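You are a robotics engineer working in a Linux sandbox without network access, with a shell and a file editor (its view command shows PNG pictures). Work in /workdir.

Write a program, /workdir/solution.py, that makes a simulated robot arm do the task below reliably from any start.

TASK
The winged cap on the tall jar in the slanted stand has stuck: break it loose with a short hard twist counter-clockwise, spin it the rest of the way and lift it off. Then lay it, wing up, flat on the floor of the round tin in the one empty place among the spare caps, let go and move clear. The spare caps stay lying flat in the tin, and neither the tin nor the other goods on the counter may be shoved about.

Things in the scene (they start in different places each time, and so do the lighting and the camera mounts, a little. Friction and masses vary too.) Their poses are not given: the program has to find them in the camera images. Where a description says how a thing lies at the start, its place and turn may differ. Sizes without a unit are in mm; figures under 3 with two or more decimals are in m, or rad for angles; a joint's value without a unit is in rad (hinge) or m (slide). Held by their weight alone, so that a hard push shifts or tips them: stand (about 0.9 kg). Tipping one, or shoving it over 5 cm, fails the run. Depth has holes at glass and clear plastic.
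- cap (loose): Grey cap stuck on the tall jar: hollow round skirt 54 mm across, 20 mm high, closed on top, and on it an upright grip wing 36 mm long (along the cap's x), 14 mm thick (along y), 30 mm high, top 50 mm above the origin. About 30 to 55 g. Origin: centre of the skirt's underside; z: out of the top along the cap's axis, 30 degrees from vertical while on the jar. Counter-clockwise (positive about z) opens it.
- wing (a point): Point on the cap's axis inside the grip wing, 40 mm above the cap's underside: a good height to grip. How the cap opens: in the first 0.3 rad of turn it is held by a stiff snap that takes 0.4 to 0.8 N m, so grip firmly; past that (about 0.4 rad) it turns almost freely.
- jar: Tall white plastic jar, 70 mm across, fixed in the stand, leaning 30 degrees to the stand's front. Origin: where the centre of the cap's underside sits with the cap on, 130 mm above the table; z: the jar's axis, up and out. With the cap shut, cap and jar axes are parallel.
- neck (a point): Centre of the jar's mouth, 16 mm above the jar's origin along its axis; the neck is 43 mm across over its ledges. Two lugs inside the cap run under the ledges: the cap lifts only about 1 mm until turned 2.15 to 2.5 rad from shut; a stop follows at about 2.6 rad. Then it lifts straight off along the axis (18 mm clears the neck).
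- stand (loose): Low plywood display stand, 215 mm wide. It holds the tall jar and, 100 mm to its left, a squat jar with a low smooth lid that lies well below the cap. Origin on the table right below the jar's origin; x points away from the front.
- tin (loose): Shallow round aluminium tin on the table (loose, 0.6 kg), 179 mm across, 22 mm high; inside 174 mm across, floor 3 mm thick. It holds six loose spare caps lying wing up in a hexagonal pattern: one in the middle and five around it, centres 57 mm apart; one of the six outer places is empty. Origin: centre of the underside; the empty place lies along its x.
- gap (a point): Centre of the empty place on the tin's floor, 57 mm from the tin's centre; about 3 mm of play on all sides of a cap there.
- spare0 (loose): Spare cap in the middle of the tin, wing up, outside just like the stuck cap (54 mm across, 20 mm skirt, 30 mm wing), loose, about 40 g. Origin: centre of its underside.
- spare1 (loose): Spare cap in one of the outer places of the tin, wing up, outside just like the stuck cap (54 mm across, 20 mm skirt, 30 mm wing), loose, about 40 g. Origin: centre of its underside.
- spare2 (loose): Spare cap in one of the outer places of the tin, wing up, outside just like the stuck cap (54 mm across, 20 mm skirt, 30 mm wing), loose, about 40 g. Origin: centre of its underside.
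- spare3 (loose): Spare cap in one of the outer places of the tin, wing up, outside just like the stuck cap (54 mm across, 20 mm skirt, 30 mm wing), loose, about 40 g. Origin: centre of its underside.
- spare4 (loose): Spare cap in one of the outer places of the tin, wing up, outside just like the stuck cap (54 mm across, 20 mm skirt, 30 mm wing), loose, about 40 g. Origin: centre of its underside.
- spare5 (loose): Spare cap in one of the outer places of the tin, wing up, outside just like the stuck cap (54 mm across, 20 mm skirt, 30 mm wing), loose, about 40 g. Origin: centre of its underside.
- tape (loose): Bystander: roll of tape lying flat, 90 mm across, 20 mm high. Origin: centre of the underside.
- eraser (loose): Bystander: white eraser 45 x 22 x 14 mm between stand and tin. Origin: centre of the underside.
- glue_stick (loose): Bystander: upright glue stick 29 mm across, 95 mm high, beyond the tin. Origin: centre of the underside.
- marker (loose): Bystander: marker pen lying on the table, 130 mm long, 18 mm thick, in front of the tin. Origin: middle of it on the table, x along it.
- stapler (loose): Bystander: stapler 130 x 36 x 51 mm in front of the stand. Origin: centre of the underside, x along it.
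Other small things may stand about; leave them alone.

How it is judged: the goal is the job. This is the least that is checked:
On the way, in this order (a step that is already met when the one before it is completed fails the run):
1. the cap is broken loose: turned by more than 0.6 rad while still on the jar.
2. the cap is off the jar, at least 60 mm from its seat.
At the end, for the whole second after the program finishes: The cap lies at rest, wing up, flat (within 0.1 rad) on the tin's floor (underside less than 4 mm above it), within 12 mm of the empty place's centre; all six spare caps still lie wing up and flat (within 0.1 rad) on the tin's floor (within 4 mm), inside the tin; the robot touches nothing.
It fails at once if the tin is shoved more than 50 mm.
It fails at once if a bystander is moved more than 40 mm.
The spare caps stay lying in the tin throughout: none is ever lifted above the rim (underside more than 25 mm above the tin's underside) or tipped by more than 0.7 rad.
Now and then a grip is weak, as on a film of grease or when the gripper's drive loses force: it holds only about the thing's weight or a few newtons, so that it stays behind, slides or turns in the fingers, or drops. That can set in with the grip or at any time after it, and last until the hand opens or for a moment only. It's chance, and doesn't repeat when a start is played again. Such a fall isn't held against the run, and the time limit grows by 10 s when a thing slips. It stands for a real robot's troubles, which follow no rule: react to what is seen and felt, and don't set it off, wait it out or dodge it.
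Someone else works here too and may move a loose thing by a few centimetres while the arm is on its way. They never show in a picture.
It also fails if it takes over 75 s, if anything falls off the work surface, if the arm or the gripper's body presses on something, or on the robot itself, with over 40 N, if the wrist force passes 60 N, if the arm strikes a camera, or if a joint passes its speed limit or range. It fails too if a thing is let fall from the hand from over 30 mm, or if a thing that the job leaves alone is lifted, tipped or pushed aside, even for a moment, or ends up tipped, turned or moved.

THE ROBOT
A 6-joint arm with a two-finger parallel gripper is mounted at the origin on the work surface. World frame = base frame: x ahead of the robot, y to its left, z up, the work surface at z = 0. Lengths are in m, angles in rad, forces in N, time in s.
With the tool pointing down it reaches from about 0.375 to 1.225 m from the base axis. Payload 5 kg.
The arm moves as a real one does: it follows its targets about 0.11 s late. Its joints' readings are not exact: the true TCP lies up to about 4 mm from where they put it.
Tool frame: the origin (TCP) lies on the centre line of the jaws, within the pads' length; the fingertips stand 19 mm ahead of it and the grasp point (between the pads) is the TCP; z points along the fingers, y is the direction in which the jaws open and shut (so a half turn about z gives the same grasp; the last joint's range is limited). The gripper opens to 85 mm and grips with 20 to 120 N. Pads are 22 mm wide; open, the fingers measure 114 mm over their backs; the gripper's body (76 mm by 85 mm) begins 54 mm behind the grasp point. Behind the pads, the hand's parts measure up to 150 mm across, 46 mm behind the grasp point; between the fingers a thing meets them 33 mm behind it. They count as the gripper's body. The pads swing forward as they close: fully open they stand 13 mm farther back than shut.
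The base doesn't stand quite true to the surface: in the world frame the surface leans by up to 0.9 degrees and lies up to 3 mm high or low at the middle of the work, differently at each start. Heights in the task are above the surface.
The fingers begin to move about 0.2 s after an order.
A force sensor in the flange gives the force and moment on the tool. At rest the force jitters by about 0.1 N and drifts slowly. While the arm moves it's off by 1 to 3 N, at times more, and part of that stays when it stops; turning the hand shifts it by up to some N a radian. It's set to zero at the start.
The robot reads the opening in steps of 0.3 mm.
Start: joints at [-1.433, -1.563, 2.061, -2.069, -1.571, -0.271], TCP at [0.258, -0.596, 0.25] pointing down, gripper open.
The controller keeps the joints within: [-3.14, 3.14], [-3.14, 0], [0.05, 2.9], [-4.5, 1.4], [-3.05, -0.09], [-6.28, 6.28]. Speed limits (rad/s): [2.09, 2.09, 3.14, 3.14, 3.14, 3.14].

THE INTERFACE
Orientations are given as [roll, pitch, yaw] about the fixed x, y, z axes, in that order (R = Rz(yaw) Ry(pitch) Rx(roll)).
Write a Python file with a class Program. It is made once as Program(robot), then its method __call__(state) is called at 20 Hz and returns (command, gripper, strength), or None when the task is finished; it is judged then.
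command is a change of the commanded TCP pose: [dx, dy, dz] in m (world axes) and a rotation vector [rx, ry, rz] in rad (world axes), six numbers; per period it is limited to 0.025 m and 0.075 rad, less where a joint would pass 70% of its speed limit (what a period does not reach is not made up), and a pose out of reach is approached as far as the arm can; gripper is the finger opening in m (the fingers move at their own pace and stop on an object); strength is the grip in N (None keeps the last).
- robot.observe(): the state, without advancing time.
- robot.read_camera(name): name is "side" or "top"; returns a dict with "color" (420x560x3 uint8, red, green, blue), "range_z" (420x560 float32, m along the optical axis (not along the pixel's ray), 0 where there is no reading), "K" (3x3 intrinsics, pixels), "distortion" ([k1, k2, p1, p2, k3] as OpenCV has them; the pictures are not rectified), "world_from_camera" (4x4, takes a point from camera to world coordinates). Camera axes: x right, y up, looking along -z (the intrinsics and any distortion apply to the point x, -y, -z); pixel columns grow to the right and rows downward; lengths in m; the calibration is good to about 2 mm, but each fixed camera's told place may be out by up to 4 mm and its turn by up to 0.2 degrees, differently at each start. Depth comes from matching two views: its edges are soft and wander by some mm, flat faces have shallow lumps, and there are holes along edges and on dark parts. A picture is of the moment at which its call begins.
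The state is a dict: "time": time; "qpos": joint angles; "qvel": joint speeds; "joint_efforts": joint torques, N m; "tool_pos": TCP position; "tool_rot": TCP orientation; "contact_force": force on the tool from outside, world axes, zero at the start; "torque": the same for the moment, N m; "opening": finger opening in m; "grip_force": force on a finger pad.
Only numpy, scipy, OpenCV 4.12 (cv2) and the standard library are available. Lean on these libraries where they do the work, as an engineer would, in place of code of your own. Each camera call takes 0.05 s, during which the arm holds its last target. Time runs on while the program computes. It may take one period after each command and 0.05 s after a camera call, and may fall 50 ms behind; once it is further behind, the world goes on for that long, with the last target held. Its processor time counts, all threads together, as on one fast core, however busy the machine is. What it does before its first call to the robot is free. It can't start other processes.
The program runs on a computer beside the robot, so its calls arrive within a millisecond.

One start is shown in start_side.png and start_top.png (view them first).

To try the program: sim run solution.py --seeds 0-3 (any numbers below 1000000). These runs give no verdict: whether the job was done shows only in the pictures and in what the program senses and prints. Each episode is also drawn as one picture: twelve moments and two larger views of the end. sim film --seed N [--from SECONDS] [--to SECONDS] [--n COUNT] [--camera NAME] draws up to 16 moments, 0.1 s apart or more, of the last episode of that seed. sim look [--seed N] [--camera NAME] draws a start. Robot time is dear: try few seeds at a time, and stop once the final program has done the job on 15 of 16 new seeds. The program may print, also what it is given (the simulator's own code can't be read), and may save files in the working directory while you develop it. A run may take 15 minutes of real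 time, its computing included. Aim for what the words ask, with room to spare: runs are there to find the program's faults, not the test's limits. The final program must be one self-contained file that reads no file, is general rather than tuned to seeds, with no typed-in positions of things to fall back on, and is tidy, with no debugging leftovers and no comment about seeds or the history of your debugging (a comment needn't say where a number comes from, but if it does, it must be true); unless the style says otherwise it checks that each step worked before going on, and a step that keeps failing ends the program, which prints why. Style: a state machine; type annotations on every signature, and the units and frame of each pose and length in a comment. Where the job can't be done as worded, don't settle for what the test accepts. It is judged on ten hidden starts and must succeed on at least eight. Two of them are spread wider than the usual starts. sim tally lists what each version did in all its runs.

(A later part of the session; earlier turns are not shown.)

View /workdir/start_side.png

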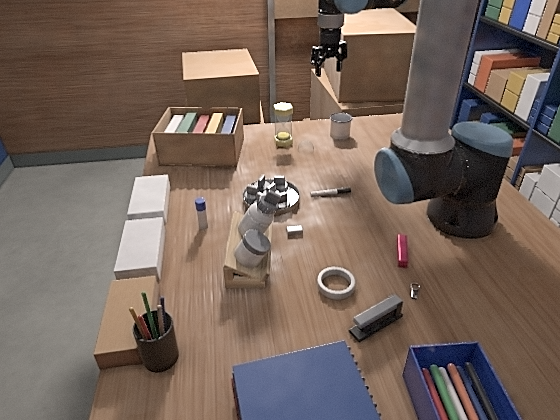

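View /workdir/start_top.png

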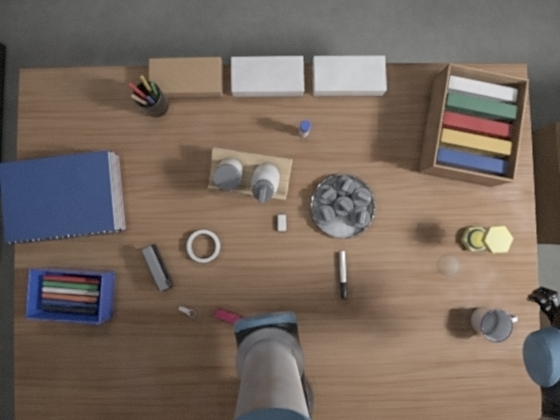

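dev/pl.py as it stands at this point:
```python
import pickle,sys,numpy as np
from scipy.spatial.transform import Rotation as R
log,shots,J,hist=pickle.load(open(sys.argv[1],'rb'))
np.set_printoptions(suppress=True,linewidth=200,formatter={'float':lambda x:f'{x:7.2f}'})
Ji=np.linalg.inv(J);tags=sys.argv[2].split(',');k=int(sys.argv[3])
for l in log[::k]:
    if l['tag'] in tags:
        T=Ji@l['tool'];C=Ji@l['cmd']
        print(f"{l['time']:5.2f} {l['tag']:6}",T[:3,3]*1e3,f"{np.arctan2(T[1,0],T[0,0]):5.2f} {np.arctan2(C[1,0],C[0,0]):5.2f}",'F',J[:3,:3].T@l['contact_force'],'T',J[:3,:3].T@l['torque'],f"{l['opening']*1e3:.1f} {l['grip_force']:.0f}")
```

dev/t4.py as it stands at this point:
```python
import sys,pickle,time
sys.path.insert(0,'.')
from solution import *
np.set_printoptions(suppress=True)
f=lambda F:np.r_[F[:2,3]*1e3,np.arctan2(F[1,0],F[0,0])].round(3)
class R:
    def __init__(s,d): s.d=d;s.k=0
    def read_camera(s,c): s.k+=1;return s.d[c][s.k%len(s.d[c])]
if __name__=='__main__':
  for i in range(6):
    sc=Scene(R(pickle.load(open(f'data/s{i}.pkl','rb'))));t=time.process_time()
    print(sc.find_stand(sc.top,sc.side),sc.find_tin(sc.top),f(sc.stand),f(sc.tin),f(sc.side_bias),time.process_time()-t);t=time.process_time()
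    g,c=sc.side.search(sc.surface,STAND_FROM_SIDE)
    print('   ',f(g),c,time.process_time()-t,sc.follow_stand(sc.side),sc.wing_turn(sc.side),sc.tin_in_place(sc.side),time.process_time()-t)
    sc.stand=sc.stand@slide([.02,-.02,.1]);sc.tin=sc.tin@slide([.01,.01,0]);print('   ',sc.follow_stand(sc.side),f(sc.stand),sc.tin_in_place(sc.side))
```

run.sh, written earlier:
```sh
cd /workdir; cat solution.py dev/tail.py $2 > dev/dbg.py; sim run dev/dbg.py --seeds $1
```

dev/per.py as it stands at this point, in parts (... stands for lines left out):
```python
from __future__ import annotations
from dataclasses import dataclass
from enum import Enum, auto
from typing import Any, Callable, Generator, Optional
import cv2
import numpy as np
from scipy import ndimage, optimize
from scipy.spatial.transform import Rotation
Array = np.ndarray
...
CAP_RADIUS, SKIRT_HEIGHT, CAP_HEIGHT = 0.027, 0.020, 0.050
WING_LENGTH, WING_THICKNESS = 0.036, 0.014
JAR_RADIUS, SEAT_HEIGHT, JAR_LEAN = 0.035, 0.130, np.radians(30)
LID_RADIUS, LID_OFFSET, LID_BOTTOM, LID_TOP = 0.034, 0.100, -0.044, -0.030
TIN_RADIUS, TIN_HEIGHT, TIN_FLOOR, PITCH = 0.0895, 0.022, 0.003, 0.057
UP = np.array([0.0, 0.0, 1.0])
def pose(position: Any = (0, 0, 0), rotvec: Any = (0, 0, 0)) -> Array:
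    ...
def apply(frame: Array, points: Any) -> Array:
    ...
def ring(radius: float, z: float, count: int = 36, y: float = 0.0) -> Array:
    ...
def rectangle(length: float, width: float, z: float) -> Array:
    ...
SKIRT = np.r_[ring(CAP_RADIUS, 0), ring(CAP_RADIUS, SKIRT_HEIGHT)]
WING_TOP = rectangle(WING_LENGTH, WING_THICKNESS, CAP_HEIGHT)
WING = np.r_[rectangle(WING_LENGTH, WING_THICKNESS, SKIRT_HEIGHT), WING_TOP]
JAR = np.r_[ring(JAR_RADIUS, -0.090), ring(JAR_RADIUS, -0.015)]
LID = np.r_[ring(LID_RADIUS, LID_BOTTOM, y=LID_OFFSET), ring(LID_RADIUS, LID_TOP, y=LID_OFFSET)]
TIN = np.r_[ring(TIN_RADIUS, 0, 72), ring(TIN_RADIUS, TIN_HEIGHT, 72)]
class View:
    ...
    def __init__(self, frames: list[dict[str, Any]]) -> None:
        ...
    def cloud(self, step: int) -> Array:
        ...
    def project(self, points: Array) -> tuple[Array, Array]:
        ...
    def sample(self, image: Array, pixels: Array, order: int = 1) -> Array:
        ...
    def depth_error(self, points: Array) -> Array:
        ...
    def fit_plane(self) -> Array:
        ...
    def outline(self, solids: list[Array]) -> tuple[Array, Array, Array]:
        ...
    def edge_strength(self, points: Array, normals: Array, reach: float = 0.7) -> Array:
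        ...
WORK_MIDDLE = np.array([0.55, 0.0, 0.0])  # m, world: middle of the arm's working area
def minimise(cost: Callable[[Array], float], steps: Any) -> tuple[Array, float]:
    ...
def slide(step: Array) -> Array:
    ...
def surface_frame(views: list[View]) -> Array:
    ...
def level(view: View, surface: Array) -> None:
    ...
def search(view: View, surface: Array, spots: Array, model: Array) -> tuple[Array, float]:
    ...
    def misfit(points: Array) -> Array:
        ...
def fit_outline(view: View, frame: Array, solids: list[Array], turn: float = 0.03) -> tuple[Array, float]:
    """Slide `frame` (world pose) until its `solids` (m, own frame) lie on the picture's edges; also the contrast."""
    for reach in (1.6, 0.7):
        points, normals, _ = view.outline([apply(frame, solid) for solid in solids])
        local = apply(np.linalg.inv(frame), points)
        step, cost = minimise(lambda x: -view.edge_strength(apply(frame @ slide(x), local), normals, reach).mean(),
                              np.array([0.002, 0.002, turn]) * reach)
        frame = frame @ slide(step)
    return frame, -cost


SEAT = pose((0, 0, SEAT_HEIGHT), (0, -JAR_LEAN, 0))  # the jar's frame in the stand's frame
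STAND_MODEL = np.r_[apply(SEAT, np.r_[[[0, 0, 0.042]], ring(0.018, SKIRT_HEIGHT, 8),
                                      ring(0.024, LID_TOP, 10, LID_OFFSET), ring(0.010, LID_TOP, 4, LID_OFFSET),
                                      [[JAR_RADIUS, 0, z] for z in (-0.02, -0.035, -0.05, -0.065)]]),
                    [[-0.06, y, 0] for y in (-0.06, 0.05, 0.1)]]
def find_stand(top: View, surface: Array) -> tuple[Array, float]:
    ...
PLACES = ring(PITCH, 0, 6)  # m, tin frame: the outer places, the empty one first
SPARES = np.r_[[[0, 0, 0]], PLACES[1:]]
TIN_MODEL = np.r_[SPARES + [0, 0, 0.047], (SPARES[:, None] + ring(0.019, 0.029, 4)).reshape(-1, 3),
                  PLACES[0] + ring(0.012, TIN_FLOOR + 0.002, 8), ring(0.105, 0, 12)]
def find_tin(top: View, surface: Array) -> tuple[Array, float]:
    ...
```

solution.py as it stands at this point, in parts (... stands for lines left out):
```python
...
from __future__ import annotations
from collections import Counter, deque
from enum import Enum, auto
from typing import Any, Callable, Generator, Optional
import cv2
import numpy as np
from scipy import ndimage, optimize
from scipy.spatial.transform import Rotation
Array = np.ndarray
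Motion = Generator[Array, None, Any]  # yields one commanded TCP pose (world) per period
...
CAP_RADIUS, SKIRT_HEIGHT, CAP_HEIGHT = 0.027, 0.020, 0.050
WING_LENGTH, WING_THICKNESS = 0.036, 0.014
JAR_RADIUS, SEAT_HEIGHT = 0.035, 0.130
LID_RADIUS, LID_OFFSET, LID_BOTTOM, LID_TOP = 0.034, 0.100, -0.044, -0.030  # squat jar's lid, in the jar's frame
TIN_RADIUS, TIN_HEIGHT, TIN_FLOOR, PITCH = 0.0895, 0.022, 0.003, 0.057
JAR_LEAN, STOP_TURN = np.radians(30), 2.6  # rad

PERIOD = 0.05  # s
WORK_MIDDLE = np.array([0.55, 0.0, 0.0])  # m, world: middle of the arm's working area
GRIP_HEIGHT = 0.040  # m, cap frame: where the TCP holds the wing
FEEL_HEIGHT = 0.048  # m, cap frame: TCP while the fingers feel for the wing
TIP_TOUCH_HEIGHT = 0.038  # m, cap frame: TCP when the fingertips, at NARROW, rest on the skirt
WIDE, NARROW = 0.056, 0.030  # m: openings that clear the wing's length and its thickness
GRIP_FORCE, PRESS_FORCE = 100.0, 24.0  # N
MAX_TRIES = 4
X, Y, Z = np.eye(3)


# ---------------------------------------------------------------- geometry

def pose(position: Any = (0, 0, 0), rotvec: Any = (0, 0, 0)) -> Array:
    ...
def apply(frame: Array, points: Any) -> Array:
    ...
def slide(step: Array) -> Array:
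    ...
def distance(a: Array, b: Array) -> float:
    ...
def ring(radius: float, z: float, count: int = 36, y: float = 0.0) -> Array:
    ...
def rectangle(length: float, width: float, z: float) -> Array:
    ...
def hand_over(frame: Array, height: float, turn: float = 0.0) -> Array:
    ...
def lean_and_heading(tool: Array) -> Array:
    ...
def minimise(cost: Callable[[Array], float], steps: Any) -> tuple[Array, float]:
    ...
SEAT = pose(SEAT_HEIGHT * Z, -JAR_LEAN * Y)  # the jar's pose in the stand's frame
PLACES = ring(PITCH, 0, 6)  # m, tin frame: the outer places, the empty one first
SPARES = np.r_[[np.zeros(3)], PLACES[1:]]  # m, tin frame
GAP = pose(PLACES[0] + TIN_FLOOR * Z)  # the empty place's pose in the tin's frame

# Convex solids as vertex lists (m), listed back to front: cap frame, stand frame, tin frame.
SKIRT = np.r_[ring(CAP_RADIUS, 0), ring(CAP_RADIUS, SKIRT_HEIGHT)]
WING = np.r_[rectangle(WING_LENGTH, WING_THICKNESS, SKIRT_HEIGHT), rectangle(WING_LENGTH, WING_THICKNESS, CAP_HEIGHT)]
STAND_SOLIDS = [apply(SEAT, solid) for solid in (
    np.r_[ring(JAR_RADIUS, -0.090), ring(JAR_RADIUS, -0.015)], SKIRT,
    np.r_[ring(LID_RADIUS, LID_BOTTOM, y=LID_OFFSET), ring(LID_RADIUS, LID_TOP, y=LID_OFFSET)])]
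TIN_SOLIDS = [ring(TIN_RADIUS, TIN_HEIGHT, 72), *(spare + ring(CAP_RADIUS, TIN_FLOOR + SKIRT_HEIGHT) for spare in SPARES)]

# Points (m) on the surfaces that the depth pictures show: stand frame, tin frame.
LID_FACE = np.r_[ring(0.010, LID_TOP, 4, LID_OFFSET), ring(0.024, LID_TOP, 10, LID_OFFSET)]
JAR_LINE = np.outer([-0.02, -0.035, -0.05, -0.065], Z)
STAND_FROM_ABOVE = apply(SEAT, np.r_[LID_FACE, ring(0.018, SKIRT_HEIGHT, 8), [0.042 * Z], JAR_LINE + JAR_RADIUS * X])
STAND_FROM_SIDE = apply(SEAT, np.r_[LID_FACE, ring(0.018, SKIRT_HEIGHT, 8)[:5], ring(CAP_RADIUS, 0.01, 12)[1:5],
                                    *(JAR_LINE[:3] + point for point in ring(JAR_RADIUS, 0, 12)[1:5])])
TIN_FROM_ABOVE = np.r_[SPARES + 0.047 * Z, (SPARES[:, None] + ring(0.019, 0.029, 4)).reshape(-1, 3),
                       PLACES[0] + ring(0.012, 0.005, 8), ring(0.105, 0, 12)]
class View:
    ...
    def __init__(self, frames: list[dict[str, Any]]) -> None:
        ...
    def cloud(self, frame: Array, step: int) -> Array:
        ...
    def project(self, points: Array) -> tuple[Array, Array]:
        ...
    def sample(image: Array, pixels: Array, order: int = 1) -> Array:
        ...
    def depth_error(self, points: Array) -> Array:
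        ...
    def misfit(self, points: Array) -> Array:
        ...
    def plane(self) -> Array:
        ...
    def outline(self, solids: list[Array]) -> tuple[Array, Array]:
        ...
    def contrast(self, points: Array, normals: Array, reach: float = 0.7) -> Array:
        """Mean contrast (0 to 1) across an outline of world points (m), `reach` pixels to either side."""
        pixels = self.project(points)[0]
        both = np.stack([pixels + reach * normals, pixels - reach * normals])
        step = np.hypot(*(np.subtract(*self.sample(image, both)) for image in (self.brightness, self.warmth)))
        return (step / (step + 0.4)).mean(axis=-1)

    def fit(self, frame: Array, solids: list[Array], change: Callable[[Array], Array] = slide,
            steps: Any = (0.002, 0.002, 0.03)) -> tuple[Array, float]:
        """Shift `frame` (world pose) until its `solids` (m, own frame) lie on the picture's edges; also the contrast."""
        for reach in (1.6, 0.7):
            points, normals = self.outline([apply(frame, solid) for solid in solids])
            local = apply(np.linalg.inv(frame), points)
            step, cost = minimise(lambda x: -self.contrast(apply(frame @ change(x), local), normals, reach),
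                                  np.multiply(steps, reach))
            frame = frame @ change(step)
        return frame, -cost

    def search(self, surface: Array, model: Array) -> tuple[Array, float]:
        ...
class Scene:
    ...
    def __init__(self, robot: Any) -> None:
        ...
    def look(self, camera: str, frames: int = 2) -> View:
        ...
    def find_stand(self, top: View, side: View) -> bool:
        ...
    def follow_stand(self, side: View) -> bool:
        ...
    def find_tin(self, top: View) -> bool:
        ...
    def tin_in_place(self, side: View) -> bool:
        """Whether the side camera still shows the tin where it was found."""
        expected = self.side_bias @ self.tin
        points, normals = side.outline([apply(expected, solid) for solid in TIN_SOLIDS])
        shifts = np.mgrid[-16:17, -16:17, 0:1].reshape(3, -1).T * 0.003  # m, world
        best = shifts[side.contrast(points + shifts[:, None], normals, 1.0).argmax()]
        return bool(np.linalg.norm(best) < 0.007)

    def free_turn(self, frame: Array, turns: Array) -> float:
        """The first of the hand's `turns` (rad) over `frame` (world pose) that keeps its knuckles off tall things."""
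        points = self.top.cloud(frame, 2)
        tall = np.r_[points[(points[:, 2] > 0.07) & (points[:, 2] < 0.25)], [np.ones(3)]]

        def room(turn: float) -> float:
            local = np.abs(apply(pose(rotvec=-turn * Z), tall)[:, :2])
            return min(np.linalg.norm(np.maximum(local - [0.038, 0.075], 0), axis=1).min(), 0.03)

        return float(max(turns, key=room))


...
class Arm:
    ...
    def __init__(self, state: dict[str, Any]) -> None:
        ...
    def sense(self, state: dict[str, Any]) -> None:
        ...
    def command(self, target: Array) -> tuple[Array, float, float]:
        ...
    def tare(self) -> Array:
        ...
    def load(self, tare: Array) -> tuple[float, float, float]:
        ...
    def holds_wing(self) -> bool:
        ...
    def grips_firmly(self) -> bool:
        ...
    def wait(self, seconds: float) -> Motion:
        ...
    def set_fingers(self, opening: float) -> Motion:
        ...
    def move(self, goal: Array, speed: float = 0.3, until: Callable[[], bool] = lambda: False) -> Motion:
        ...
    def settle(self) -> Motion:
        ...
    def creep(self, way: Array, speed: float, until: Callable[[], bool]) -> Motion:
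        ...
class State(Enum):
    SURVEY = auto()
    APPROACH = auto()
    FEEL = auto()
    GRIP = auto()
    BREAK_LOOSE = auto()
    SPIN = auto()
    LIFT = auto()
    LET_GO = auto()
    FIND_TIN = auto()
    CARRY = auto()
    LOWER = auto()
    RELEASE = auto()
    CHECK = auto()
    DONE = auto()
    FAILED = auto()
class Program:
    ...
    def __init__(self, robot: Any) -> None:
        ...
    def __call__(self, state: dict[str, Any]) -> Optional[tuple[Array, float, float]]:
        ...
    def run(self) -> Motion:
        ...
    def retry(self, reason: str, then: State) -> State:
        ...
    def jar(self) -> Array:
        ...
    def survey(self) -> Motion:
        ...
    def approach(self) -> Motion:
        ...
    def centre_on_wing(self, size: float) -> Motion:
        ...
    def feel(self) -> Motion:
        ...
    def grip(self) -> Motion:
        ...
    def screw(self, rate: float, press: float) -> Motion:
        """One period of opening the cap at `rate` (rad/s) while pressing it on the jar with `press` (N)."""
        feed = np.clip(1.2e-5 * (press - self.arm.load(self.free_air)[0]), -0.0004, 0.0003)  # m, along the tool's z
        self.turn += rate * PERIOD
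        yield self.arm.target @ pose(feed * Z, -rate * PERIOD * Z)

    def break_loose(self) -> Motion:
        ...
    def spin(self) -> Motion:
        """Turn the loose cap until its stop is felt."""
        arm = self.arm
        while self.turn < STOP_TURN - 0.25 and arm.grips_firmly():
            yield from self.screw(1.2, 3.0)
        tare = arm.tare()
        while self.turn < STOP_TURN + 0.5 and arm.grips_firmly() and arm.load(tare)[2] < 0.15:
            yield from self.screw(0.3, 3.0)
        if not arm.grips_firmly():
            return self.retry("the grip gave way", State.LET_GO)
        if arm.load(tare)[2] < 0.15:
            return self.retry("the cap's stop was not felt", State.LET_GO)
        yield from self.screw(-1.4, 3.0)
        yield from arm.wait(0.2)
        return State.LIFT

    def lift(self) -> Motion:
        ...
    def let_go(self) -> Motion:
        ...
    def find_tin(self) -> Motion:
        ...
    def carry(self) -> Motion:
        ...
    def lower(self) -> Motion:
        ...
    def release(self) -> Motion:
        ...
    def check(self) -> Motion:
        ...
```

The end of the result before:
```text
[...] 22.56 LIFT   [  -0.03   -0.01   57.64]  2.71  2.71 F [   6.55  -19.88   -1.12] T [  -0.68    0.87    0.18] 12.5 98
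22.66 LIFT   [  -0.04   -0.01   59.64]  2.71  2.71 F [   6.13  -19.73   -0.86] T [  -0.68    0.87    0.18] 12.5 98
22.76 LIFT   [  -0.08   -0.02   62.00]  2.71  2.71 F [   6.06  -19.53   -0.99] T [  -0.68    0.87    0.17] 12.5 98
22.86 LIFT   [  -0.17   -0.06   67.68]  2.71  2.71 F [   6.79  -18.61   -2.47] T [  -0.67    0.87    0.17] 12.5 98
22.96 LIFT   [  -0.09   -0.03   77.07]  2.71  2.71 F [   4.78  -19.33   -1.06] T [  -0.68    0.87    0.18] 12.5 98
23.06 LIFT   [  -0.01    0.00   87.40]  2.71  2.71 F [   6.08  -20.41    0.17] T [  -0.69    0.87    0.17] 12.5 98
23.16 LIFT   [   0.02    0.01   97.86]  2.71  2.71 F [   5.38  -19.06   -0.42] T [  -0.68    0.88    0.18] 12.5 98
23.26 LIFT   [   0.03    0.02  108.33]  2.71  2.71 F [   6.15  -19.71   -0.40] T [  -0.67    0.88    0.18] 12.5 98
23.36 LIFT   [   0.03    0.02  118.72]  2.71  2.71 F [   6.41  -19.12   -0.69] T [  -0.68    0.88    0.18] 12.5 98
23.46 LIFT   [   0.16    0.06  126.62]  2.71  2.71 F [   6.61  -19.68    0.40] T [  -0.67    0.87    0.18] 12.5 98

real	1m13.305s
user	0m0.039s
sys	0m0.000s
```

```bash
cd /workdir; cat > dev/res.py <<'E'
import sys,pickle
sys.path.insert(0,'.')
from solution import *
np.set_printoptions(suppress=True,precision=2,linewidth=200)
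class R:
    def __init__(s,d): s.d=d;s.k=0
    def read_camera(s,c): s.k+=1;return s.d[c][s.k%len(s.d[c])]
cols=[]
for id in sys.argv[1:]:
    log,shots,J,hist=pickle.load(open(f'data/log_{id}.pkl','rb'))
    sc=Scene(R({'top':shots[0][2],'side':shots[1][2]}))
    last={c:fr for t,c,fr in shots};sc.robot=R(last);top=sc.look('top');side=sc.look('side')
    st0=[h for h in hist if h[1]=='BREAK_LOOSE'][0][2];tin=hist[-1][3]
    st1=top.fit(st0,[STAND_SOLIDS[0],STAND_SOLIDS[2]])[0];st1=top.fit(st1,[STAND_SOLIDS[0],STAND_SOLIDS[2]])[0]
    f=lambda F:np.r_[F[:2,3]*1e3,np.arctan2(F[1,0],F[0,0])]
    t1=top.fit(tin,TIN_SOLIDS)[0]
    br=[l for l in log if l['tag']=='BREAK_LOOSE'];lf=[l for l in log if l['tag']=='LIFT']
    print(id,'stand',f(st0),'moved',f(st1)-f(st0),'tin',f(tin),'moved',f(t1)-f(tin),'snap %.2f'%max(l['load'][2] for l in br), *(['stop %.2f'%lf[0]['turn'],'pull %.1f end %.1f'%(min(l['load'][0] for l in lf[:24]),lf[-1]['load'][0])] if lf else []))
    col=[]
    for fr,v in((last['top'],top),(last['side'],side)):
        u=v.project(apply(tin,[0,0,.02]))[0].astype(int)
        col.append(cv2.resize(fr[0]['color'][u[1]-40:u[1]+40,u[0]-40:u[0]+40,::-1],None,fx=3,fy=3,interpolation=cv2.INTER_CUBIC))
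    cols.append(np.vstack(col))
while len(cols)>8 and len(cols)%8: cols.append(cols[0]*0)
cv2.imwrite('pics/a.png',np.vstack([np.hstack(cols[i:i+8]) for i in range(0,len(cols),8)]))
E
python3 dev/res.py 45177 44603 45936;  python3 dev/pl.py data/log_44603.pkl BREAK_LOOSE,SPIN,LET_GO 1 | head -50
```

View /workdir/pics/a.png

```text
45177 stand [537.33 142.34  -0.25] moved [ 7.59 -1.14  0.09] tin [ 595.19 -220.05   -0.43] moved [-0.07 -0.15  0.01] snap 0.72 stop 2.71 pull -4.6 end 0.1
44603 stand [617.17  33.89  -0.21] moved [ 6.66 -1.39  0.08] tin [ 525.65 -150.02   -2.13] moved [ 0.15 -0.43  0.01] snap 0.74 stop 2.67 pull -6.0 end -0.6
45936 stand [584.62 217.15   0.04] moved [5.9  0.3  0.08] tin [ 603.06 -222.76    3.13] moved [-0.07  0.08 -0.01] snap 0.72 stop 2.71 pull -6.5 end -0.0
17.27 BREAK_LOOSE [  -3.97    0.65   43.09] -0.05 -0.05 F [  -1.05    2.18    6.09] T [   0.00    1.19   -0.04] 12.5 97
17.32 BREAK_LOOSE [  -3.97    0.65   43.08] -0.05 -0.05 F [  -1.23    2.27    6.84] T [  -0.01    1.23   -0.04] 12.5 97
17.37 BREAK_LOOSE [  -3.94    0.66   43.03] -0.05 -0.05 F [  -2.33    2.38   12.30] T [  -0.08    1.64   -0.04] 12.5 98
17.42 BREAK_LOOSE [  -3.85    0.63   42.93] -0.05 -0.05 F [  -1.44    1.97   12.97] T [  -0.18    1.36   -0.03] 12.5 98
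17.47 BREAK_LOOSE [  -3.73    0.62   42.82] -0.05 -0.05 F [  -1.71    1.27   14.41] T [  -0.23    1.28   -0.02] 12.5 99
17.52 BREAK_LOOSE [  -3.60    0.60   42.72] -0.05 -0.05 F [  -0.69    1.47   16.15] T [  -0.25    1.21   -0.01] 12.5 99
17.57 BREAK_LOOSE [  -3.49    0.59   42.64] -0.05 -0.05 F [  -0.63    1.56   17.04] T [  -0.28    1.14   -0.00] 12.5 99
17.62 BREAK_LOOSE [  -3.39    0.58   42.55] -0.05 -0.05 F [  -0.43    1.32   18.55] T [  -0.30    1.08    0.01] 12.5 99
17.67 BREAK_LOOSE [  -3.30    0.57   42.48] -0.05 -0.05 F [  -0.50    1.15   19.10] T [  -0.31    1.03    0.01] 12.5 99
17.72 BREAK_LOOSE [  -3.23    0.56   42.42] -0.05 -0.05 F [  -0.09    1.27   20.04] T [  -0.32    0.99    0.02] 12.5 99
17.77 BREAK_LOOSE [  -3.15    0.55   42.37] -0.05 -0.05 F [  -0.04    1.42   20.39] T [  -0.33    0.95    0.02] 12.5 100
17.82 BREAK_LOOSE [  -3.09    0.54   42.32] -0.05 -0.05 F [   0.38    1.16   21.09] T [  -0.33    0.92    0.02] 12.5 100
17.87 BREAK_LOOSE [  -3.04    0.55   42.28] -0.05  0.01 F [   0.57    1.72   21.91] T [  -0.33    0.89    0.02] 12.5 100
17.92 BREAK_LOOSE [  -3.00    0.54   42.25] -0.05  0.08 F [   0.41    1.27   23.11] T [  -0.18    0.84   -0.06] 12.5 100
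17.97 BREAK_LOOSE [  -2.96    0.61   42.21] -0.02  0.14 F [   0.27    3.75   21.70] T [   0.37    0.82   -0.19] 12.5 100
18.02 BREAK_LOOSE [  -3.06    0.66   42.12]  0.02  0.21 F [   0.87    2.60   16.81] T [   0.52    0.66   -0.43] 12.5 99
18.07 BREAK_LOOSE [  -3.22    0.63   41.97]  0.08  0.27 F [   2.92    1.49    9.23] T [  -0.23    0.18   -0.75] 12.5 98
18.12 BREAK_LOOSE [  -3.24    0.51   41.84]  0.14  0.34 F [   3.68    1.82    8.01] T [  -0.32   -0.12   -0.72] 12.5 98
18.17 BREAK_LOOSE [  -3.15    0.46   41.74]  0.20  0.40 F [   4.41   -0.51    9.20] T [  -0.90   -0.29   -0.61] 12.5 98
18.22 BREAK_LOOSE [  -2.99    0.31   41.62]  0.27  0.47 F [   4.88   -2.59   10.23] T [  -1.66   -0.50   -0.51] 12.5 98
18.27 BREAK_LOOSE [  -2.81    0.20   41.50]  0.33  0.53 F [   4.39   -3.47   12.19] T [  -2.02   -0.68   -0.37] 12.5 98
18.32 BREAK_LOOSE [  -2.63    0.13   41.39]  0.40  0.60 F [   6.41   -3.66   12.94] T [  -2.17   -0.92   -0.11] 12.5 99
18.37 BREAK_LOOSE [  -2.38    0.04   41.31]  0.46  0.66 F [   7.10   -4.90   16.38] T [  -2.29   -1.39   -0.07] 12.5 99
18.42 BREAK_LOOSE [  -2.10    0.07   41.26]  0.53  0.73 F [   6.34   -2.47   16.93] T [  -1.63   -1.61   -0.01] 12.5 99
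18.47 BREAK_LOOSE [  -1.98    0.17   41.17]  0.59  0.79 F [   7.41    1.02   17.66] T [  -0.95   -1.56    0.01] 12.5 99
18.52 BREAK_LOOSE [  -1.98    0.28   41.06]  0.66  0.79 F [   5.61    3.72   15.24] T [  -0.39   -1.47    0.01] 12.5 99
18.57 BREAK_LOOSE [  -1.97    0.37   40.99]  0.72  0.79 F [   5.72    3.78   17.52] T [  -0.19   -1.60   -0.02] 12.5 99
18.62 BREAK_LOOSE [  -1.95    0.39   41.00]  0.76  0.79 F [   5.33    2.13   17.71] T [  -0.20   -1.54   -0.02] 12.5 99
18.67 BREAK_LOOSE [  -2.02    0.41   41.07]  0.78  0.79 F [   6.00    2.27   15.86] T [  -0.21   -1.42   -0.02] 12.5 99
18.72 BREAK_LOOSE [  -2.14    0.42   41.17]  0.79  0.79 F [   5.10    2.47   14.30] T [  -0.25   -1.26   -0.02] 12.5 99
18.77 BREAK_LOOSE [  -2.28    0.42   41.28]  0.79  0.79 F [   4.95    2.32   12.90] T [  -0.30   -1.13   -0.01] 12.5 99
18.82 SPIN   [  -2.42    0.42   41.39]  0.79  0.85 F [   4.30    2.40   11.63] T [  -0.34   -1.01    0.00] 12.5 99
18.87 SPIN   [  -2.63    0.43   41.45]  0.79  0.91 F [   1.39    1.67    4.91] T [  -0.57   -0.03   -0.02] 12.5 98
18.92 SPIN   [  -3.13    0.44   41.37]  0.82  0.97 F [   0.73    2.47    6.63] T [  -0.32    0.01   -0.02] 12.5 99
18.97 LET_GO [  -3.48    0.49   41.31]  0.86  0.97 F [  -1.05    3.33    2.08] T [  -0.28    0.49   -0.02] 13.6 25
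19.02 LET_GO [  -3.68    0.49   41.27]  0.91  0.97 F [  -1.19    2.31    2.22] T [  -0.38    0.44   -0.02] 13.6 18
19.07 LET_GO [  -3.72    0.48   41.28]  0.94  0.97 F [  -1.36    1.45    3.30] T [  -0.44    0.43   -0.01] 13.6 17
19.12 LET_GO [  -3.74    0.48   41.27]  0.96  0.97 F [  -0.47    1.62    2.96] T [  -0.46    0.43   -0.01] 13.6 17
19.17 LET_GO [  -3.74    0.48   41.27]  0.97  0.97 F [  -0.83    1.87    3.31] T [  -0.45    0.44   -0.01] 13.6 17
19.22 LET_GO [  -3.97    0.54   41.19]  0.97  0.97 F [  -2.99    3.24    1.08] T [  -0.00    1.03    0.00] 19.6 0
19.27 LET_GO [  -4.13    0.58   41.14]  0.97  0.97 F [  -2.72    3.15    1.48] T [  -0.01    1.02   -0.01] 26.9 0
19.32 LET_GO [  -4.15    0.58   41.13]  0.97  0.97 F [  -2.32    3.54    1.53] T [  -0.01    1.02   -0.00] 34.5 0
19.37 LET_GO [  -4.16    0.58   41.12]  0.97  0.97 F [  -2.57    3.07    1.38] T [  -0.01    1.02   -0.00] 41.9 0
19.42 LET_GO [  -4.16    0.58   41.12]  0.97  0.97 F [  -2.78    3.45    1.25] T [  -0.01    1.03   -0.01] 49.5 0
19.47 LET_GO [  -4.16    0.59   41.12]  0.97  0.97 F [  -2.27    3.42    1.46] T [  -0.01    1.01    0.00] 55.5 0
19.52 LET_GO [  -4.17    0.59   41.12]  0.97  0.97 F [  -2.44    3.50    1.22] T [  -0.02    1.01    0.00] 56.0 0
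19.57 LET_GO [  -4.16    0.59   41.12]  0.97  0.97 F [  -2.95    3.56    1.19] T [  -0.01    1.01    0.00] 56.0 0
19.62 LET_GO [  -4.18    0.58   41.19]  0.97  0.97 F [  -3.04    3.03    0.82] T [  -0.01    1.01    0.00] 56.0 0
19.67 LET_GO [  -4.24    0.56   41.92]  0.97  0.97 F [  -2.35    2.97    0.24] T [  -0.00    1.01    0.00] 56.0 0
19.72 LET_GO [  -4.29    0.62   43.94]  0.97  0.97 F [  -2.45    2.22   -0.10] T [  -0.00    1.02   -0.01] 56.0 0
```

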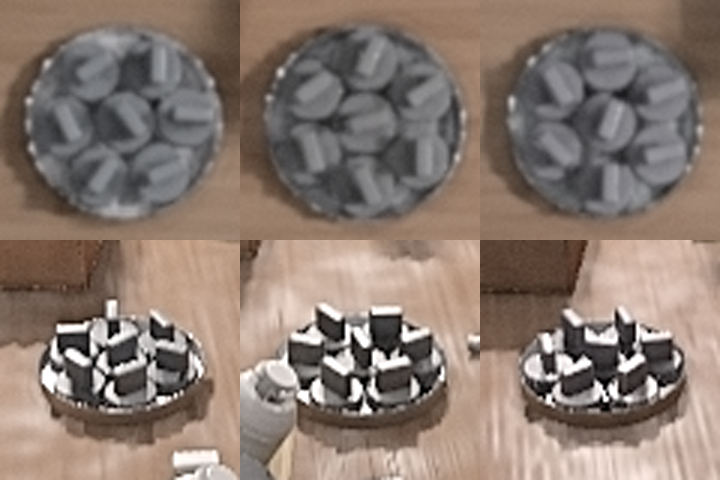

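```bash
cd /workdir; python3 - <<'E'
s=open('solution.py').read()
s=s.replace('''        feed = np.clip(1.2e-5 * (press - self.arm.load(self.free_air)[0]), -0.0004, 0.0003)  # m, along the tool's z
        self.turn += rate * PERIOD
        yield self.arm.target @ pose(feed * Z, -rate * PERIOD * Z)
''','''        feed = np.clip(1.6e-5 * (press - self.arm.load(self.free_air)[0]), -0.0005, 0.0004)  # m, straight down
        self.turn += rate * PERIOD
        yield pose(-feed * Z) @ self.arm.target @ pose(rotvec=-rate * PERIOD * Z)
''').replace("100.0, 24.0","100.0, 28.0")
s=s.replace('''        yield from self.screw(-1.4, 3.0)
''','''        for _ in range(2):
            yield from self.screw(-1.2, 3.0)
''')
open('solution.py','w').write(s)
E
sh dev/run.sh 0,4;python3 dev/res.py 45177 48083; python3 dev/pl.py data/log_45177.pkl BREAK_LOOSE 1;python3 dev/pl.py data/log_45177.pkl SPIN,LIFT 3
```

```text
seed 0: ran (37.26 s, 1.01 s of it while the program computed)
  peaks (forces smoothed over 0.04 s; joint_speed as a share of its limit): {'wrist_N': 26.58, 'joint_speed': 0.49}
  printed:
    id 45177
       bias [-1.2  1.9  1.1]
    touch 0.0017264374959650303
    APPROACH@0.2 FEEL@6.9 GRIP@16.4 BREAK_LOOSE@17.3 SPIN@18.6 LIFT@21.4 CARRY@23.4 LOWER@26.7 RELEASE@31.5 CHECK@33.5 DONE@35.7
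seed 4: ran (37.19 s, 0.89 s of it while the program computed)
  peaks (forces smoothed over 0.04 s; joint_speed as a share of its limit): {'wrist_N': 27.52, 'joint_speed': 0.41}
  printed:
    id 48083
       bias [-0.2  1.9  1.6]
    touch 0.0016884200919204673
    APPROACH@0.2 FEEL@7.2 GRIP@16.5 BREAK_LOOSE@17.4 SPIN@18.8 LIFT@21.6 CARRY@23.6 LOWER@26.5 RELEASE@31.2 CHECK@33.2 DONE@35.7
seed 0 drawn, picture: /workdir/pics/film_13_0.png
seed 4 drawn, picture: /workdir/pics/film_13_4.png
2 run
45177 stand [537.33 142.34  -0.25] moved [ 6.66 -1.08  0.06] tin [ 595.11 -220.02   -0.43] moved [ 0.   -0.21  0.  ] snap 0.78 stop 2.65 pull -2.0 end 0.1
48083 stand [624.92 226.09  -0.21] moved [ 6.05 -1.07  0.04] tin [ 559.38 -102.9     2.62] moved [-0.07  0.3  -0.02] snap 0.73 stop 2.65 pull -2.3 end -0.6
17.29 BREAK_LOOSE [   0.20    0.04   40.12] -0.00 -0.00 F [  -8.22   -5.52    4.91] T [  -0.27    1.47    0.07] 12.5 97
17.34 BREAK_LOOSE [   0.18    0.04   40.11] -0.00 -0.00 F [  -8.20   -5.05    5.51] T [  -0.31    1.47    0.08] 12.5 97
17.39 BREAK_LOOSE [   0.20    0.05   40.05] -0.00 -0.00 F [  -8.87   -6.62   12.44] T [  -0.63    1.81    0.08] 12.5 98
17.44 BREAK_LOOSE [   0.26    0.06   39.94] -0.00 -0.00 F [  -8.16   -7.14   14.42] T [  -0.78    1.42    0.08] 12.5 99
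17.49 BREAK_LOOSE [   0.36    0.07   39.82] -0.00 -0.00 F [  -7.39   -7.66   17.37] T [  -0.92    1.24    0.10] 12.5 99
17.54 BREAK_LOOSE [   0.46    0.09   39.72] -0.00 -0.00 F [  -6.68   -7.91   20.16] T [  -1.02    1.10    0.09] 12.5 99
17.59 BREAK_LOOSE [   0.54    0.11   39.63] -0.00 -0.00 F [  -6.64   -7.86   21.72] T [  -1.10    0.99    0.10] 12.5 100
17.64 BREAK_LOOSE [   0.62    0.12   39.56] -0.00  0.06 F [  -6.18   -8.41   23.10] T [  -1.16    0.91    0.10] 12.5 100
17.69 BREAK_LOOSE [   0.67    0.14   39.51]  0.00  0.13 F [  -6.63   -8.03   24.58] T [  -1.04    0.87    0.02] 12.5 100
17.74 BREAK_LOOSE [   0.67    0.26   39.47]  0.03  0.19 F [  -7.39   -4.96   23.87] T [   0.00    1.03   -0.07] 12.5 100
17.79 BREAK_LOOSE [   0.56    0.32   39.37]  0.07  0.26 F [  -6.30   -4.30   17.73] T [   0.33    0.93   -0.31] 12.5 100
17.84 BREAK_LOOSE [   0.40    0.27   39.23]  0.13  0.32 F [  -4.31   -5.98   10.36] T [  -0.33    0.28   -0.71] 12.5 99
17.89 BREAK_LOOSE [   0.34    0.14   39.06]  0.19  0.39 F [  -3.73   -6.77    9.28] T [  -0.80   -0.09   -0.62] 12.5 98
17.94 BREAK_LOOSE [   0.39    0.03   38.93]  0.26  0.45 F [  -2.59  -11.56   12.26] T [  -1.86   -0.51   -0.58] 12.5 99
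17.99 BREAK_LOOSE [   0.51   -0.08   38.79]  0.32  0.52 F [  -2.51  -14.78   14.37] T [  -2.59   -0.91   -0.47] 12.5 99
18.04 BREAK_LOOSE [   0.65   -0.17   38.66]  0.38  0.58 F [  -0.93  -17.13   16.80] T [  -2.85   -1.23   -0.26] 12.5 99
18.09 BREAK_LOOSE [   0.80   -0.19   38.56]  0.45  0.65 F [  -0.25  -21.35   20.59] T [  -3.78   -1.61   -0.04] 12.5 100
18.14 BREAK_LOOSE [   1.03   -0.21   38.52]  0.51  0.71 F [   0.66  -22.08   22.80] T [  -3.73   -2.13   -0.03] 12.5 100
18.19 BREAK_LOOSE [   1.21   -0.11   38.49]  0.58  0.78 F [   0.68  -20.30   22.07] T [  -2.65   -2.07    0.05] 12.5 100
18.24 BREAK_LOOSE [   1.20    0.04   38.44]  0.64  0.84 F [  -0.34  -17.58   21.26] T [  -1.73   -1.87    0.09] 12.5 100
18.29 BREAK_LOOSE [   1.12    0.18   38.37]  0.71  0.84 F [   1.62  -14.22   21.71] T [  -0.94   -1.75    0.05] 12.5 100
18.34 BREAK_LOOSE [   1.11    0.29   38.34]  0.77  0.84 F [   1.24  -14.63   23.13] T [  -0.83   -1.81    0.02] 12.5 100
18.39 BREAK_LOOSE [   1.12    0.31   38.40]  0.81  0.84 F [   0.95  -14.31   20.84] T [  -0.77   -1.62    0.02] 12.5 100
18.44 BREAK_LOOSE [   1.02    0.30   38.51]  0.83  0.84 F [  -0.85  -13.98   17.12] T [  -0.67   -1.32    0.04] 12.5 100
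18.49 BREAK_LOOSE [   0.88    0.28   38.64]  0.84  0.84 F [  -1.51  -13.77   13.51] T [  -0.55   -1.00    0.06] 12.5 99
18.54 BREAK_LOOSE [   0.75    0.25   38.79]  0.84  0.84 F [  -2.45  -13.34   11.14] T [  -0.42   -0.73    0.08] 12.5 99
18.64 SPIN   [   0.52    0.21   39.02]  0.85  0.96 F [  -4.35  -13.13    8.03] T [  -0.39   -0.30    0.09] 12.5 98
18.79 SPIN   [   0.45    0.12   39.26]  0.97  1.14 F [  -3.54  -14.91    6.51] T [  -0.65   -0.08    0.11] 12.5 98
18.94 SPIN   [   0.33    0.08   39.36]  1.14  1.32 F [  -3.69  -16.61    4.56] T [  -0.81    0.07    0.12] 12.5 98
19.09 SPIN   [   0.40    0.07   39.47]  1.32  1.50 F [  -3.70  -19.39    3.96] T [  -0.82    0.02    0.14] 12.5 98
19.24 SPIN   [   0.39    0.05   39.54]  1.50  1.69 F [  -2.92  -20.42    4.90] T [  -1.07    0.03    0.15] 12.5 97
19.39 SPIN   [   0.47    0.04   39.64]  1.68  1.87 F [  -0.40  -21.13    3.79] T [  -1.04   -0.08    0.16] 12.5 97
19.54 SPIN   [   0.51    0.06   39.72]  1.86  2.05 F [   2.03  -21.94    4.52] T [  -0.91   -0.15    0.16] 12.5 97
19.69 SPIN   [   0.55    0.09   39.79]  2.04  2.23 F [   3.13  -21.93    3.35] T [  -0.79   -0.19    0.17] 12.5 97
19.84 SPIN   [   0.57    0.12   39.86]  2.22  2.41 F [   4.28  -21.63    3.30] T [  -0.59   -0.21    0.16] 12.5 97
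19.99 SPIN   [   0.58    0.15   39.92]  2.38  2.45 F [   7.52  -19.95    3.41] T [  -0.41   -0.20    0.17] 12.5 97
20.14 SPIN   [   0.56    0.16   39.96]  2.45  2.50 F [   7.43  -20.37    3.20] T [  -0.33   -0.15    0.17] 12.5 97
20.29 SPIN   [   0.55    0.16   39.99]  2.49  2.54 F [   7.70  -19.47    3.01] T [  -0.30   -0.12    0.16] 12.5 97
20.44 SPIN   [   0.53    0.16   40.01]  2.54  2.59 F [   8.23  -18.57    2.81] T [  -0.26   -0.10    0.16] 12.5 97
20.59 SPIN   [   0.53    0.16   40.03]  2.58  2.63 F [   8.99  -18.60    1.85] T [  -0.19   -0.09    0.16] 12.5 97
20.74 SPIN   [   0.50    0.17   40.03]  2.63  2.68 F [   7.78  -18.60    2.20] T [  -0.13   -0.08    0.16] 12.5 97
20.89 SPIN   [   0.50    0.18   40.03]  2.67  2.72 F [   9.08  -18.70    2.19] T [  -0.09   -0.05    0.15] 12.5 97
21.04 SPIN   [   0.66    0.13   40.09]  2.72  2.77 F [  10.20  -19.99    4.43] T [  -0.67   -0.48    0.10] 12.5 97
21.19 SPIN   [   0.71    0.11   40.14]  2.73  2.65 F [  10.80  -18.96    3.29] T [  -0.45   -0.25    0.14] 12.5 97
21.34 SPIN   [   0.27    0.21   40.02]  2.66  2.65 F [   7.50  -16.55    0.10] T [   0.37    0.42    0.19] 12.5 97
21.49 LIFT   [   0.08    0.16   40.35]  2.65  2.65 F [   6.11  -17.01   -1.56] T [   0.14    0.67    0.20] 12.5 97
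21.64 LIFT   [  -0.03    0.06   42.82]  2.65  2.65 F [   6.44  -18.61   -1.72] T [  -0.46    0.61    0.17] 12.5 98
21.79 LIFT   [   0.03    0.01   45.81]  2.64  2.65 F [   6.81  -18.95   -1.20] T [  -0.64    0.58    0.16] 12.5 98
21.94 LIFT   [   0.03    0.01   48.81]  2.64  2.65 F [   6.72  -19.02   -0.65] T [  -0.55    0.74    0.18] 12.5 98
22.09 LIFT   [   0.02    0.08   51.82]  2.64  2.65 F [   6.75  -18.36   -1.28] T [  -0.19    0.65    0.18] 12.5 98
22.24 LIFT   [  -0.02    0.04   54.80]  2.64  2.65 F [   5.37  -19.80   -0.80] T [  -0.68    0.91    0.18] 12.5 98
22.39 LIFT   [  -0.11   -0.01   57.76]  2.65  2.65 F [   5.39  -19.67   -1.13] T [  -0.69    0.89    0.19] 12.5 98
22.54 LIFT   [  -0.11   -0.01   60.80]  2.64  2.64 F [   5.79  -19.99   -1.55] T [  -0.69    0.89    0.18] 12.5 98
22.69 LIFT   [  -0.24   -0.06   67.81]  2.64  2.64 F [   5.85  -20.21   -0.96] T [  -0.69    0.90    0.18] 12.5 98
22.84 LIFT   [  -0.11   -0.01   82.32]  2.64  2.64 F [   6.22  -19.18   -1.91] T [  -0.69    0.89    0.18] 12.5 98
22.99 LIFT   [  -0.06    0.02   97.99]  2.65  2.64 F [   4.28  -19.65   -0.75] T [  -0.70    0.88    0.19] 12.5 98
23.14 LIFT   [  -0.05    0.02  113.68]  2.65  2.64 F [   5.38  -19.32   -0.66] T [  -0.69    0.88    0.18] 12.5 98
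23.29 LIFT   [   0.08    0.06  126.74]  2.65  2.64 F [   5.86  -19.47    0.17] T [  -0.68    0.89    0.18] 12.5 98
```

```bash
cd /workdir; cat > dev/t5.py <<'E'
import sys,pickle
sys.path.insert(0,'.')
from solution import *
np.set_printoptions(suppress=True,precision=3,linewidth=200)
def draw(v,fr,solids,c,R=28,S=6):
    u=v.project(c)[0].astype(int)
    im=cv2.resize(fr['color'][u[1]-R:u[1]+R,u[0]-R:u[0]+R,::-1],None,fx=S,fy=S,interpolation=cv2.INTER_CUBIC)
    for p in v.project(v.outline(solids)[0])[0]:
        cv2.circle(im,tuple(np.round((p-u+R+.5)*S-.5).astype(int).tolist()),1,(0,255,0),-1)
    return im
if __name__=='__main__':
  cols=[]
  for id in sys.argv[1:]:
    log,shots,J,hist=pickle.load(open(f'data/log_{id}.pkl','rb'))
    h=[h for h in hist if h[1]=='LOWER'][0]
    t,c,fr=[s for s in shots if s[0]<h[0]+.5 and s[1]=='side'][-1];v=View(fr)
    tool=[l for l in log if l['time']<t][-1]['tool']
    cap=h[5]@np.linalg.inv(h[4])@hand_over(tool,GRIP_HEIGHT)
    ch=lambda x:pose((x[0],0,x[1]),x[2]*Y)
    g,c=v.fit(cap,[SKIRT],ch,(.002,.002,.06));d=np.linalg.inv(cap)@g
    print(id,d[:3,3]*1e3,Rotation.from_matrix(d[:3,:3]).as_rotvec(),c)
    lo=[l for l in log if l['tag']=='LOWER'];w=lambda l:np.r_[l['contact_force'],l['torque']]
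    for l in lo[-3:]+[l for l in log if l['tag']=='RELEASE'][:3]: print('    ',w(l)-np.mean([w(l) for l in lo[:10]],0))
    cols.append(np.vstack([draw(v,fr[0],[apply(k,SKIRT)],cap[:3,3]) for k in(cap,g)]))
  cv2.imwrite('pics/a.png',np.hstack(cols))
E
python3 dev/t5.py 45177 48083 44603 45936
```

View /workdir/pics/a.png

```text
45177 [ 3.066  0.    -3.013] [-0.     0.133 -0.   ] 0.39744216203689575
     [ 0.621  0.348  0.031 -0.001 -0.015  0.001]
     [ 0.098  0.083  0.349  0.004 -0.008  0.003]
     [-1.353  0.644  6.968  0.26   0.361  0.03 ]
     [-1.648  0.964  8.756  0.422  0.38   0.028]
     [-0.132  0.66   3.855  0.158 -0.015  0.003]
     [ 0.368 -0.012  1.76  -0.009 -0.111 -0.019]
48083 [ 1.668  0.    -0.296] [-0.     0.017  0.   ] 0.4103080630302429
     [ 0.261 -0.153 -0.379 -0.004  0.002  0.003]
     [ 0.12  -0.035  0.017 -0.006  0.006  0.003]
     [-0.333 -0.299  5.445  0.167  0.376  0.011]
     [-1.342  0.333 10.001  0.468  0.57   0.007]
     [-0.434  0.101  4.968  0.233  0.219 -0.002]
     [ 1.023 -0.331  1.489  0.041 -0.101 -0.008]
44603 [ 2.692 -0.    -0.446] [ 0.    -0.007  0.   ] 0.5636358857154846
     [-0.3    0.147 -0.674  0.001 -0.004 -0.001]
     [-0.72   0.445  1.021  0.009  0.009 -0.005]
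     [-2.271  1.423 10.084  0.583  0.598  0.028]
     [-2.469  1.424 13.431  0.848  0.736  0.021]
     [-0.578  0.586  6.56   0.416  0.206  0.006]
     [ 0.746 -0.122  2.444  0.031 -0.191 -0.014]
45936 [-2.733  0.     4.706] [0.    0.417 0.   ] 0.47515183687210083
     [ 0.107  0.337 -0.384 -0.001 -0.003  0.   ]
     [-0.012  0.607  0.011  0.    -0.005 -0.007]
     [-1.702  0.522  6.045  0.233  0.321  0.029]
     [-1.826  1.024  9.239  0.491  0.355  0.024]
     [-0.61   0.729  3.875  0.228  0.021  0.007]
     [ 0.305  0.034  1.406  0.006 -0.125 -0.01 ]
```

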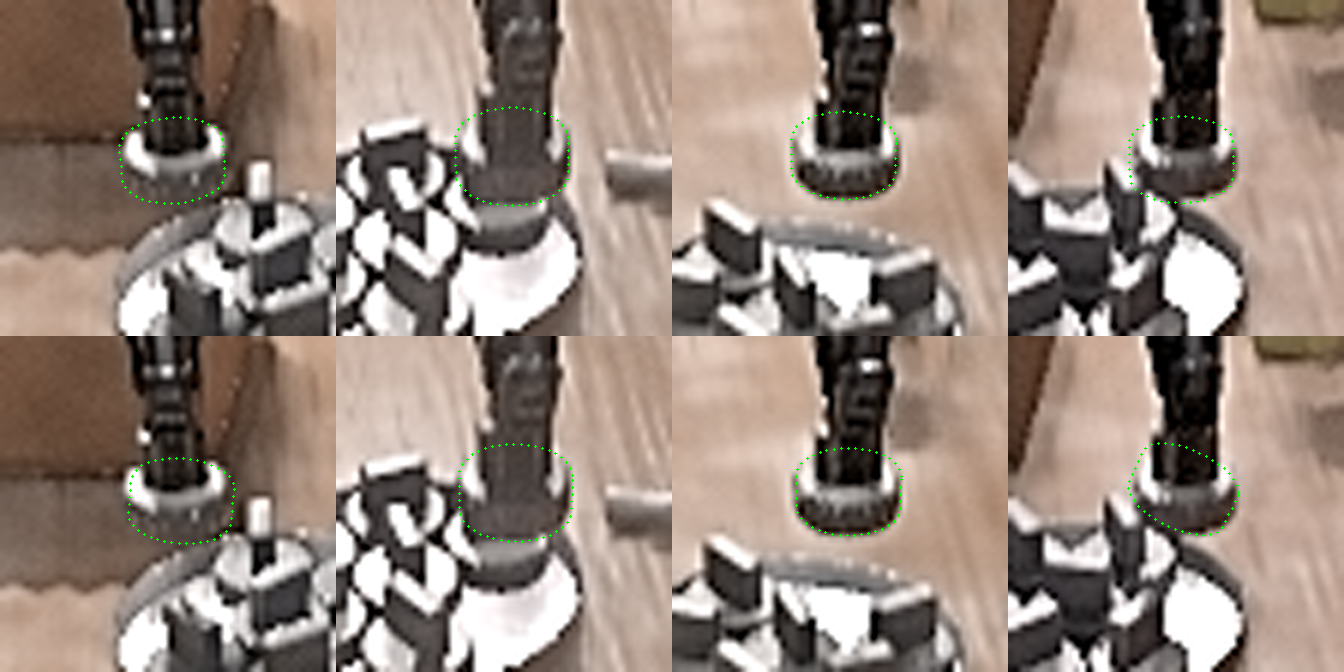

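```bash
cd /workdir; python3 - <<'E'
s=open('solution.py').read()
s=s.replace('''    def free_turn(self''','''    def cap_in_hand(self, side: View, expected: Array) -> Array:
        """World pose of the held cap, which may have slid or tilted between the fingers from `expected` (world)."""
        frame = self.side_bias @ expected
        finger = cv2.convexHull(side.project(apply(frame, FINGERS))[0].astype(np.float32))
        hidden = cv2.fillConvexPoly(np.zeros(side.depth.shape), np.round(finger).astype(np.int32), 1.0)

        def change(step: Array) -> Array:
            return pose((step[0], 0, step[1]), step[2] * Y)

        trials = []
        for tilt in np.arange(-6, 7) * 0.1:
            tilted = frame @ change(np.array([0, 0, tilt]))
            edges = [side.outline([apply(tilted, solid)]) for solid in (SKIRT, ring(CAP_RADIUS, SKIRT_HEIGHT))]
            points, normals = map(np.concatenate, zip(*edges))
            shifts = np.mgrid[-16:17, 0:1, -18:6].reshape(3, -1).T * 0.0015  # m, in the expected cap's frame
            moved = points + (shifts @ frame[:3, :3].T)[:, None]
            shown = 1 - side.sample(hidden, side.project(moved)[0], order=0)
            gain = side.contrast(moved, normals) - 0.5 * self.side.contrast(moved, normals)
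            scores = (gain * shown).sum(axis=1) / (shown.sum(axis=1) + 10)
            trials.append(np.c_[scores, shifts[:, 0], shifts[:, 2], np.full(len(shifts), tilt)])
        table = np.concatenate(trials)
        unmoved = (np.abs(table[:, 1:]) < [0.004, 0.004, 0.15]).all(axis=1)
        best = table[table[:, 0].argmax()]
        print(best.round(4), table[unmoved, 0].max().round(3))
        return expected @ change(best[1:]) if best[0] > 1.15 * table[unmoved, 0].max() else expected

    def free_turn(self''')
s=s.replace('''"""Mean contrast (0 to 1) across an outline of world points (m), `reach` pixels to either side."""''','''"""Contrast (0 to 1) across an outline at each of its world points (m), `reach` pixels to either side."""''')
s=s.replace("return (step / (step + 0.4)).mean(axis=-1)","return step / (step + 0.4)")
s=s.replace("local), normals, reach),","local), normals, reach).mean(),").replace("normals, 1.0).argmax()","normals, 1.0).mean(axis=1).argmax()")
s=s.replace('''STAND_SOLIDS = ''','''FINGERS = np.r_[rectangle(0.028, 0.044, SKIRT_HEIGHT), rectangle(0.040, 0.080, 0.09)]  # shut on the wing
STAND_SOLIDS = ''',1)
open('solution.py','w').write(s)
E
cat > dev/t6.py <<'E'
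import sys,pickle,time
sys.path.insert(0,'.');sys.path.insert(0,'dev')
from solution import *
from t4 import R
np.set_printoptions(suppress=True,precision=3,linewidth=200)
for id in sys.argv[1:]:
    log,shots,J,hist=pickle.load(open(f'data/log_{id}.pkl','rb'))
    sc=Scene(R({'top':shots[0][2],'side':shots[1][2]}))
    h=[h for h in hist if h[1]=='LOWER'][0];sc.side_bias=h[5]
    t,c,fr=[s for s in shots if s[0]<h[0]+.5 and s[1]=='side'][-1];v=View(fr)
    tool=[l for l in log if l['time']<t][-1]['tool']
    cap=np.linalg.inv(h[4])@hand_over(tool,GRIP_HEIGHT);print(id)
    for d in(pose(),pose((0,0,-.006)),pose((.008,0,0))):
        t0=time.process_time();sc.cap_in_hand(v,cap@np.linalg.inv(d))
    print(time.process_time()-t0)
    top=View([s for s in shots if s[1]=='top'][-1][2]);tin=top.fit(h[3],TIN_SOLIDS)[0]
    g=cap.copy();g[:3,3]=(tin@GAP)[:3,3]
    p,c=top.fit(g,[ring(CAP_RADIUS,.02),WING[4:]],steps=(.0015,.0015,.001));print('  placed',(p-h[3]@GAP)[:2,3]*1e3,c)
E
python3 dev/t6.py 45177 48083 44603 45936
```

```text
45177
[ 0.363  0.003 -0.002  0.   ] 0.363
[ 0.363  0.003 -0.007  0.   ] 0.293
[0.311 0.004 0.006 0.3  ] 0.227
0.30784003699999984
  placed [-0.997 -2.505] 0.26235586404800415
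48083
[0.257 0.002 0.    0.   ] 0.257
[ 0.248  0.002 -0.006  0.   ] 0.198
[0.277 0.007 0.002 0.1  ] 0.239
0.3256611709999997
  placed [-1.506 -0.184] 0.2793332636356354
44603
[ 0.429  0.003 -0.002  0.   ] 0.429
[ 0.435  0.003 -0.007  0.   ] 0.324
[ 0.451  0.009 -0.002  0.1  ] 0.38
0.28854634100000043
  placed [-0.278 -1.193] 0.26134026050567627
45936
[ 0.356  0.003  0.002 -0.1  ] 0.356
[ 0.365  0.003 -0.004 -0.1  ] 0.348
[0.379 0.006 0.004 0.4  ] 0.3
0.30124802099999926
  placed [-2.013 -2.235] 0.2808525264263153
```

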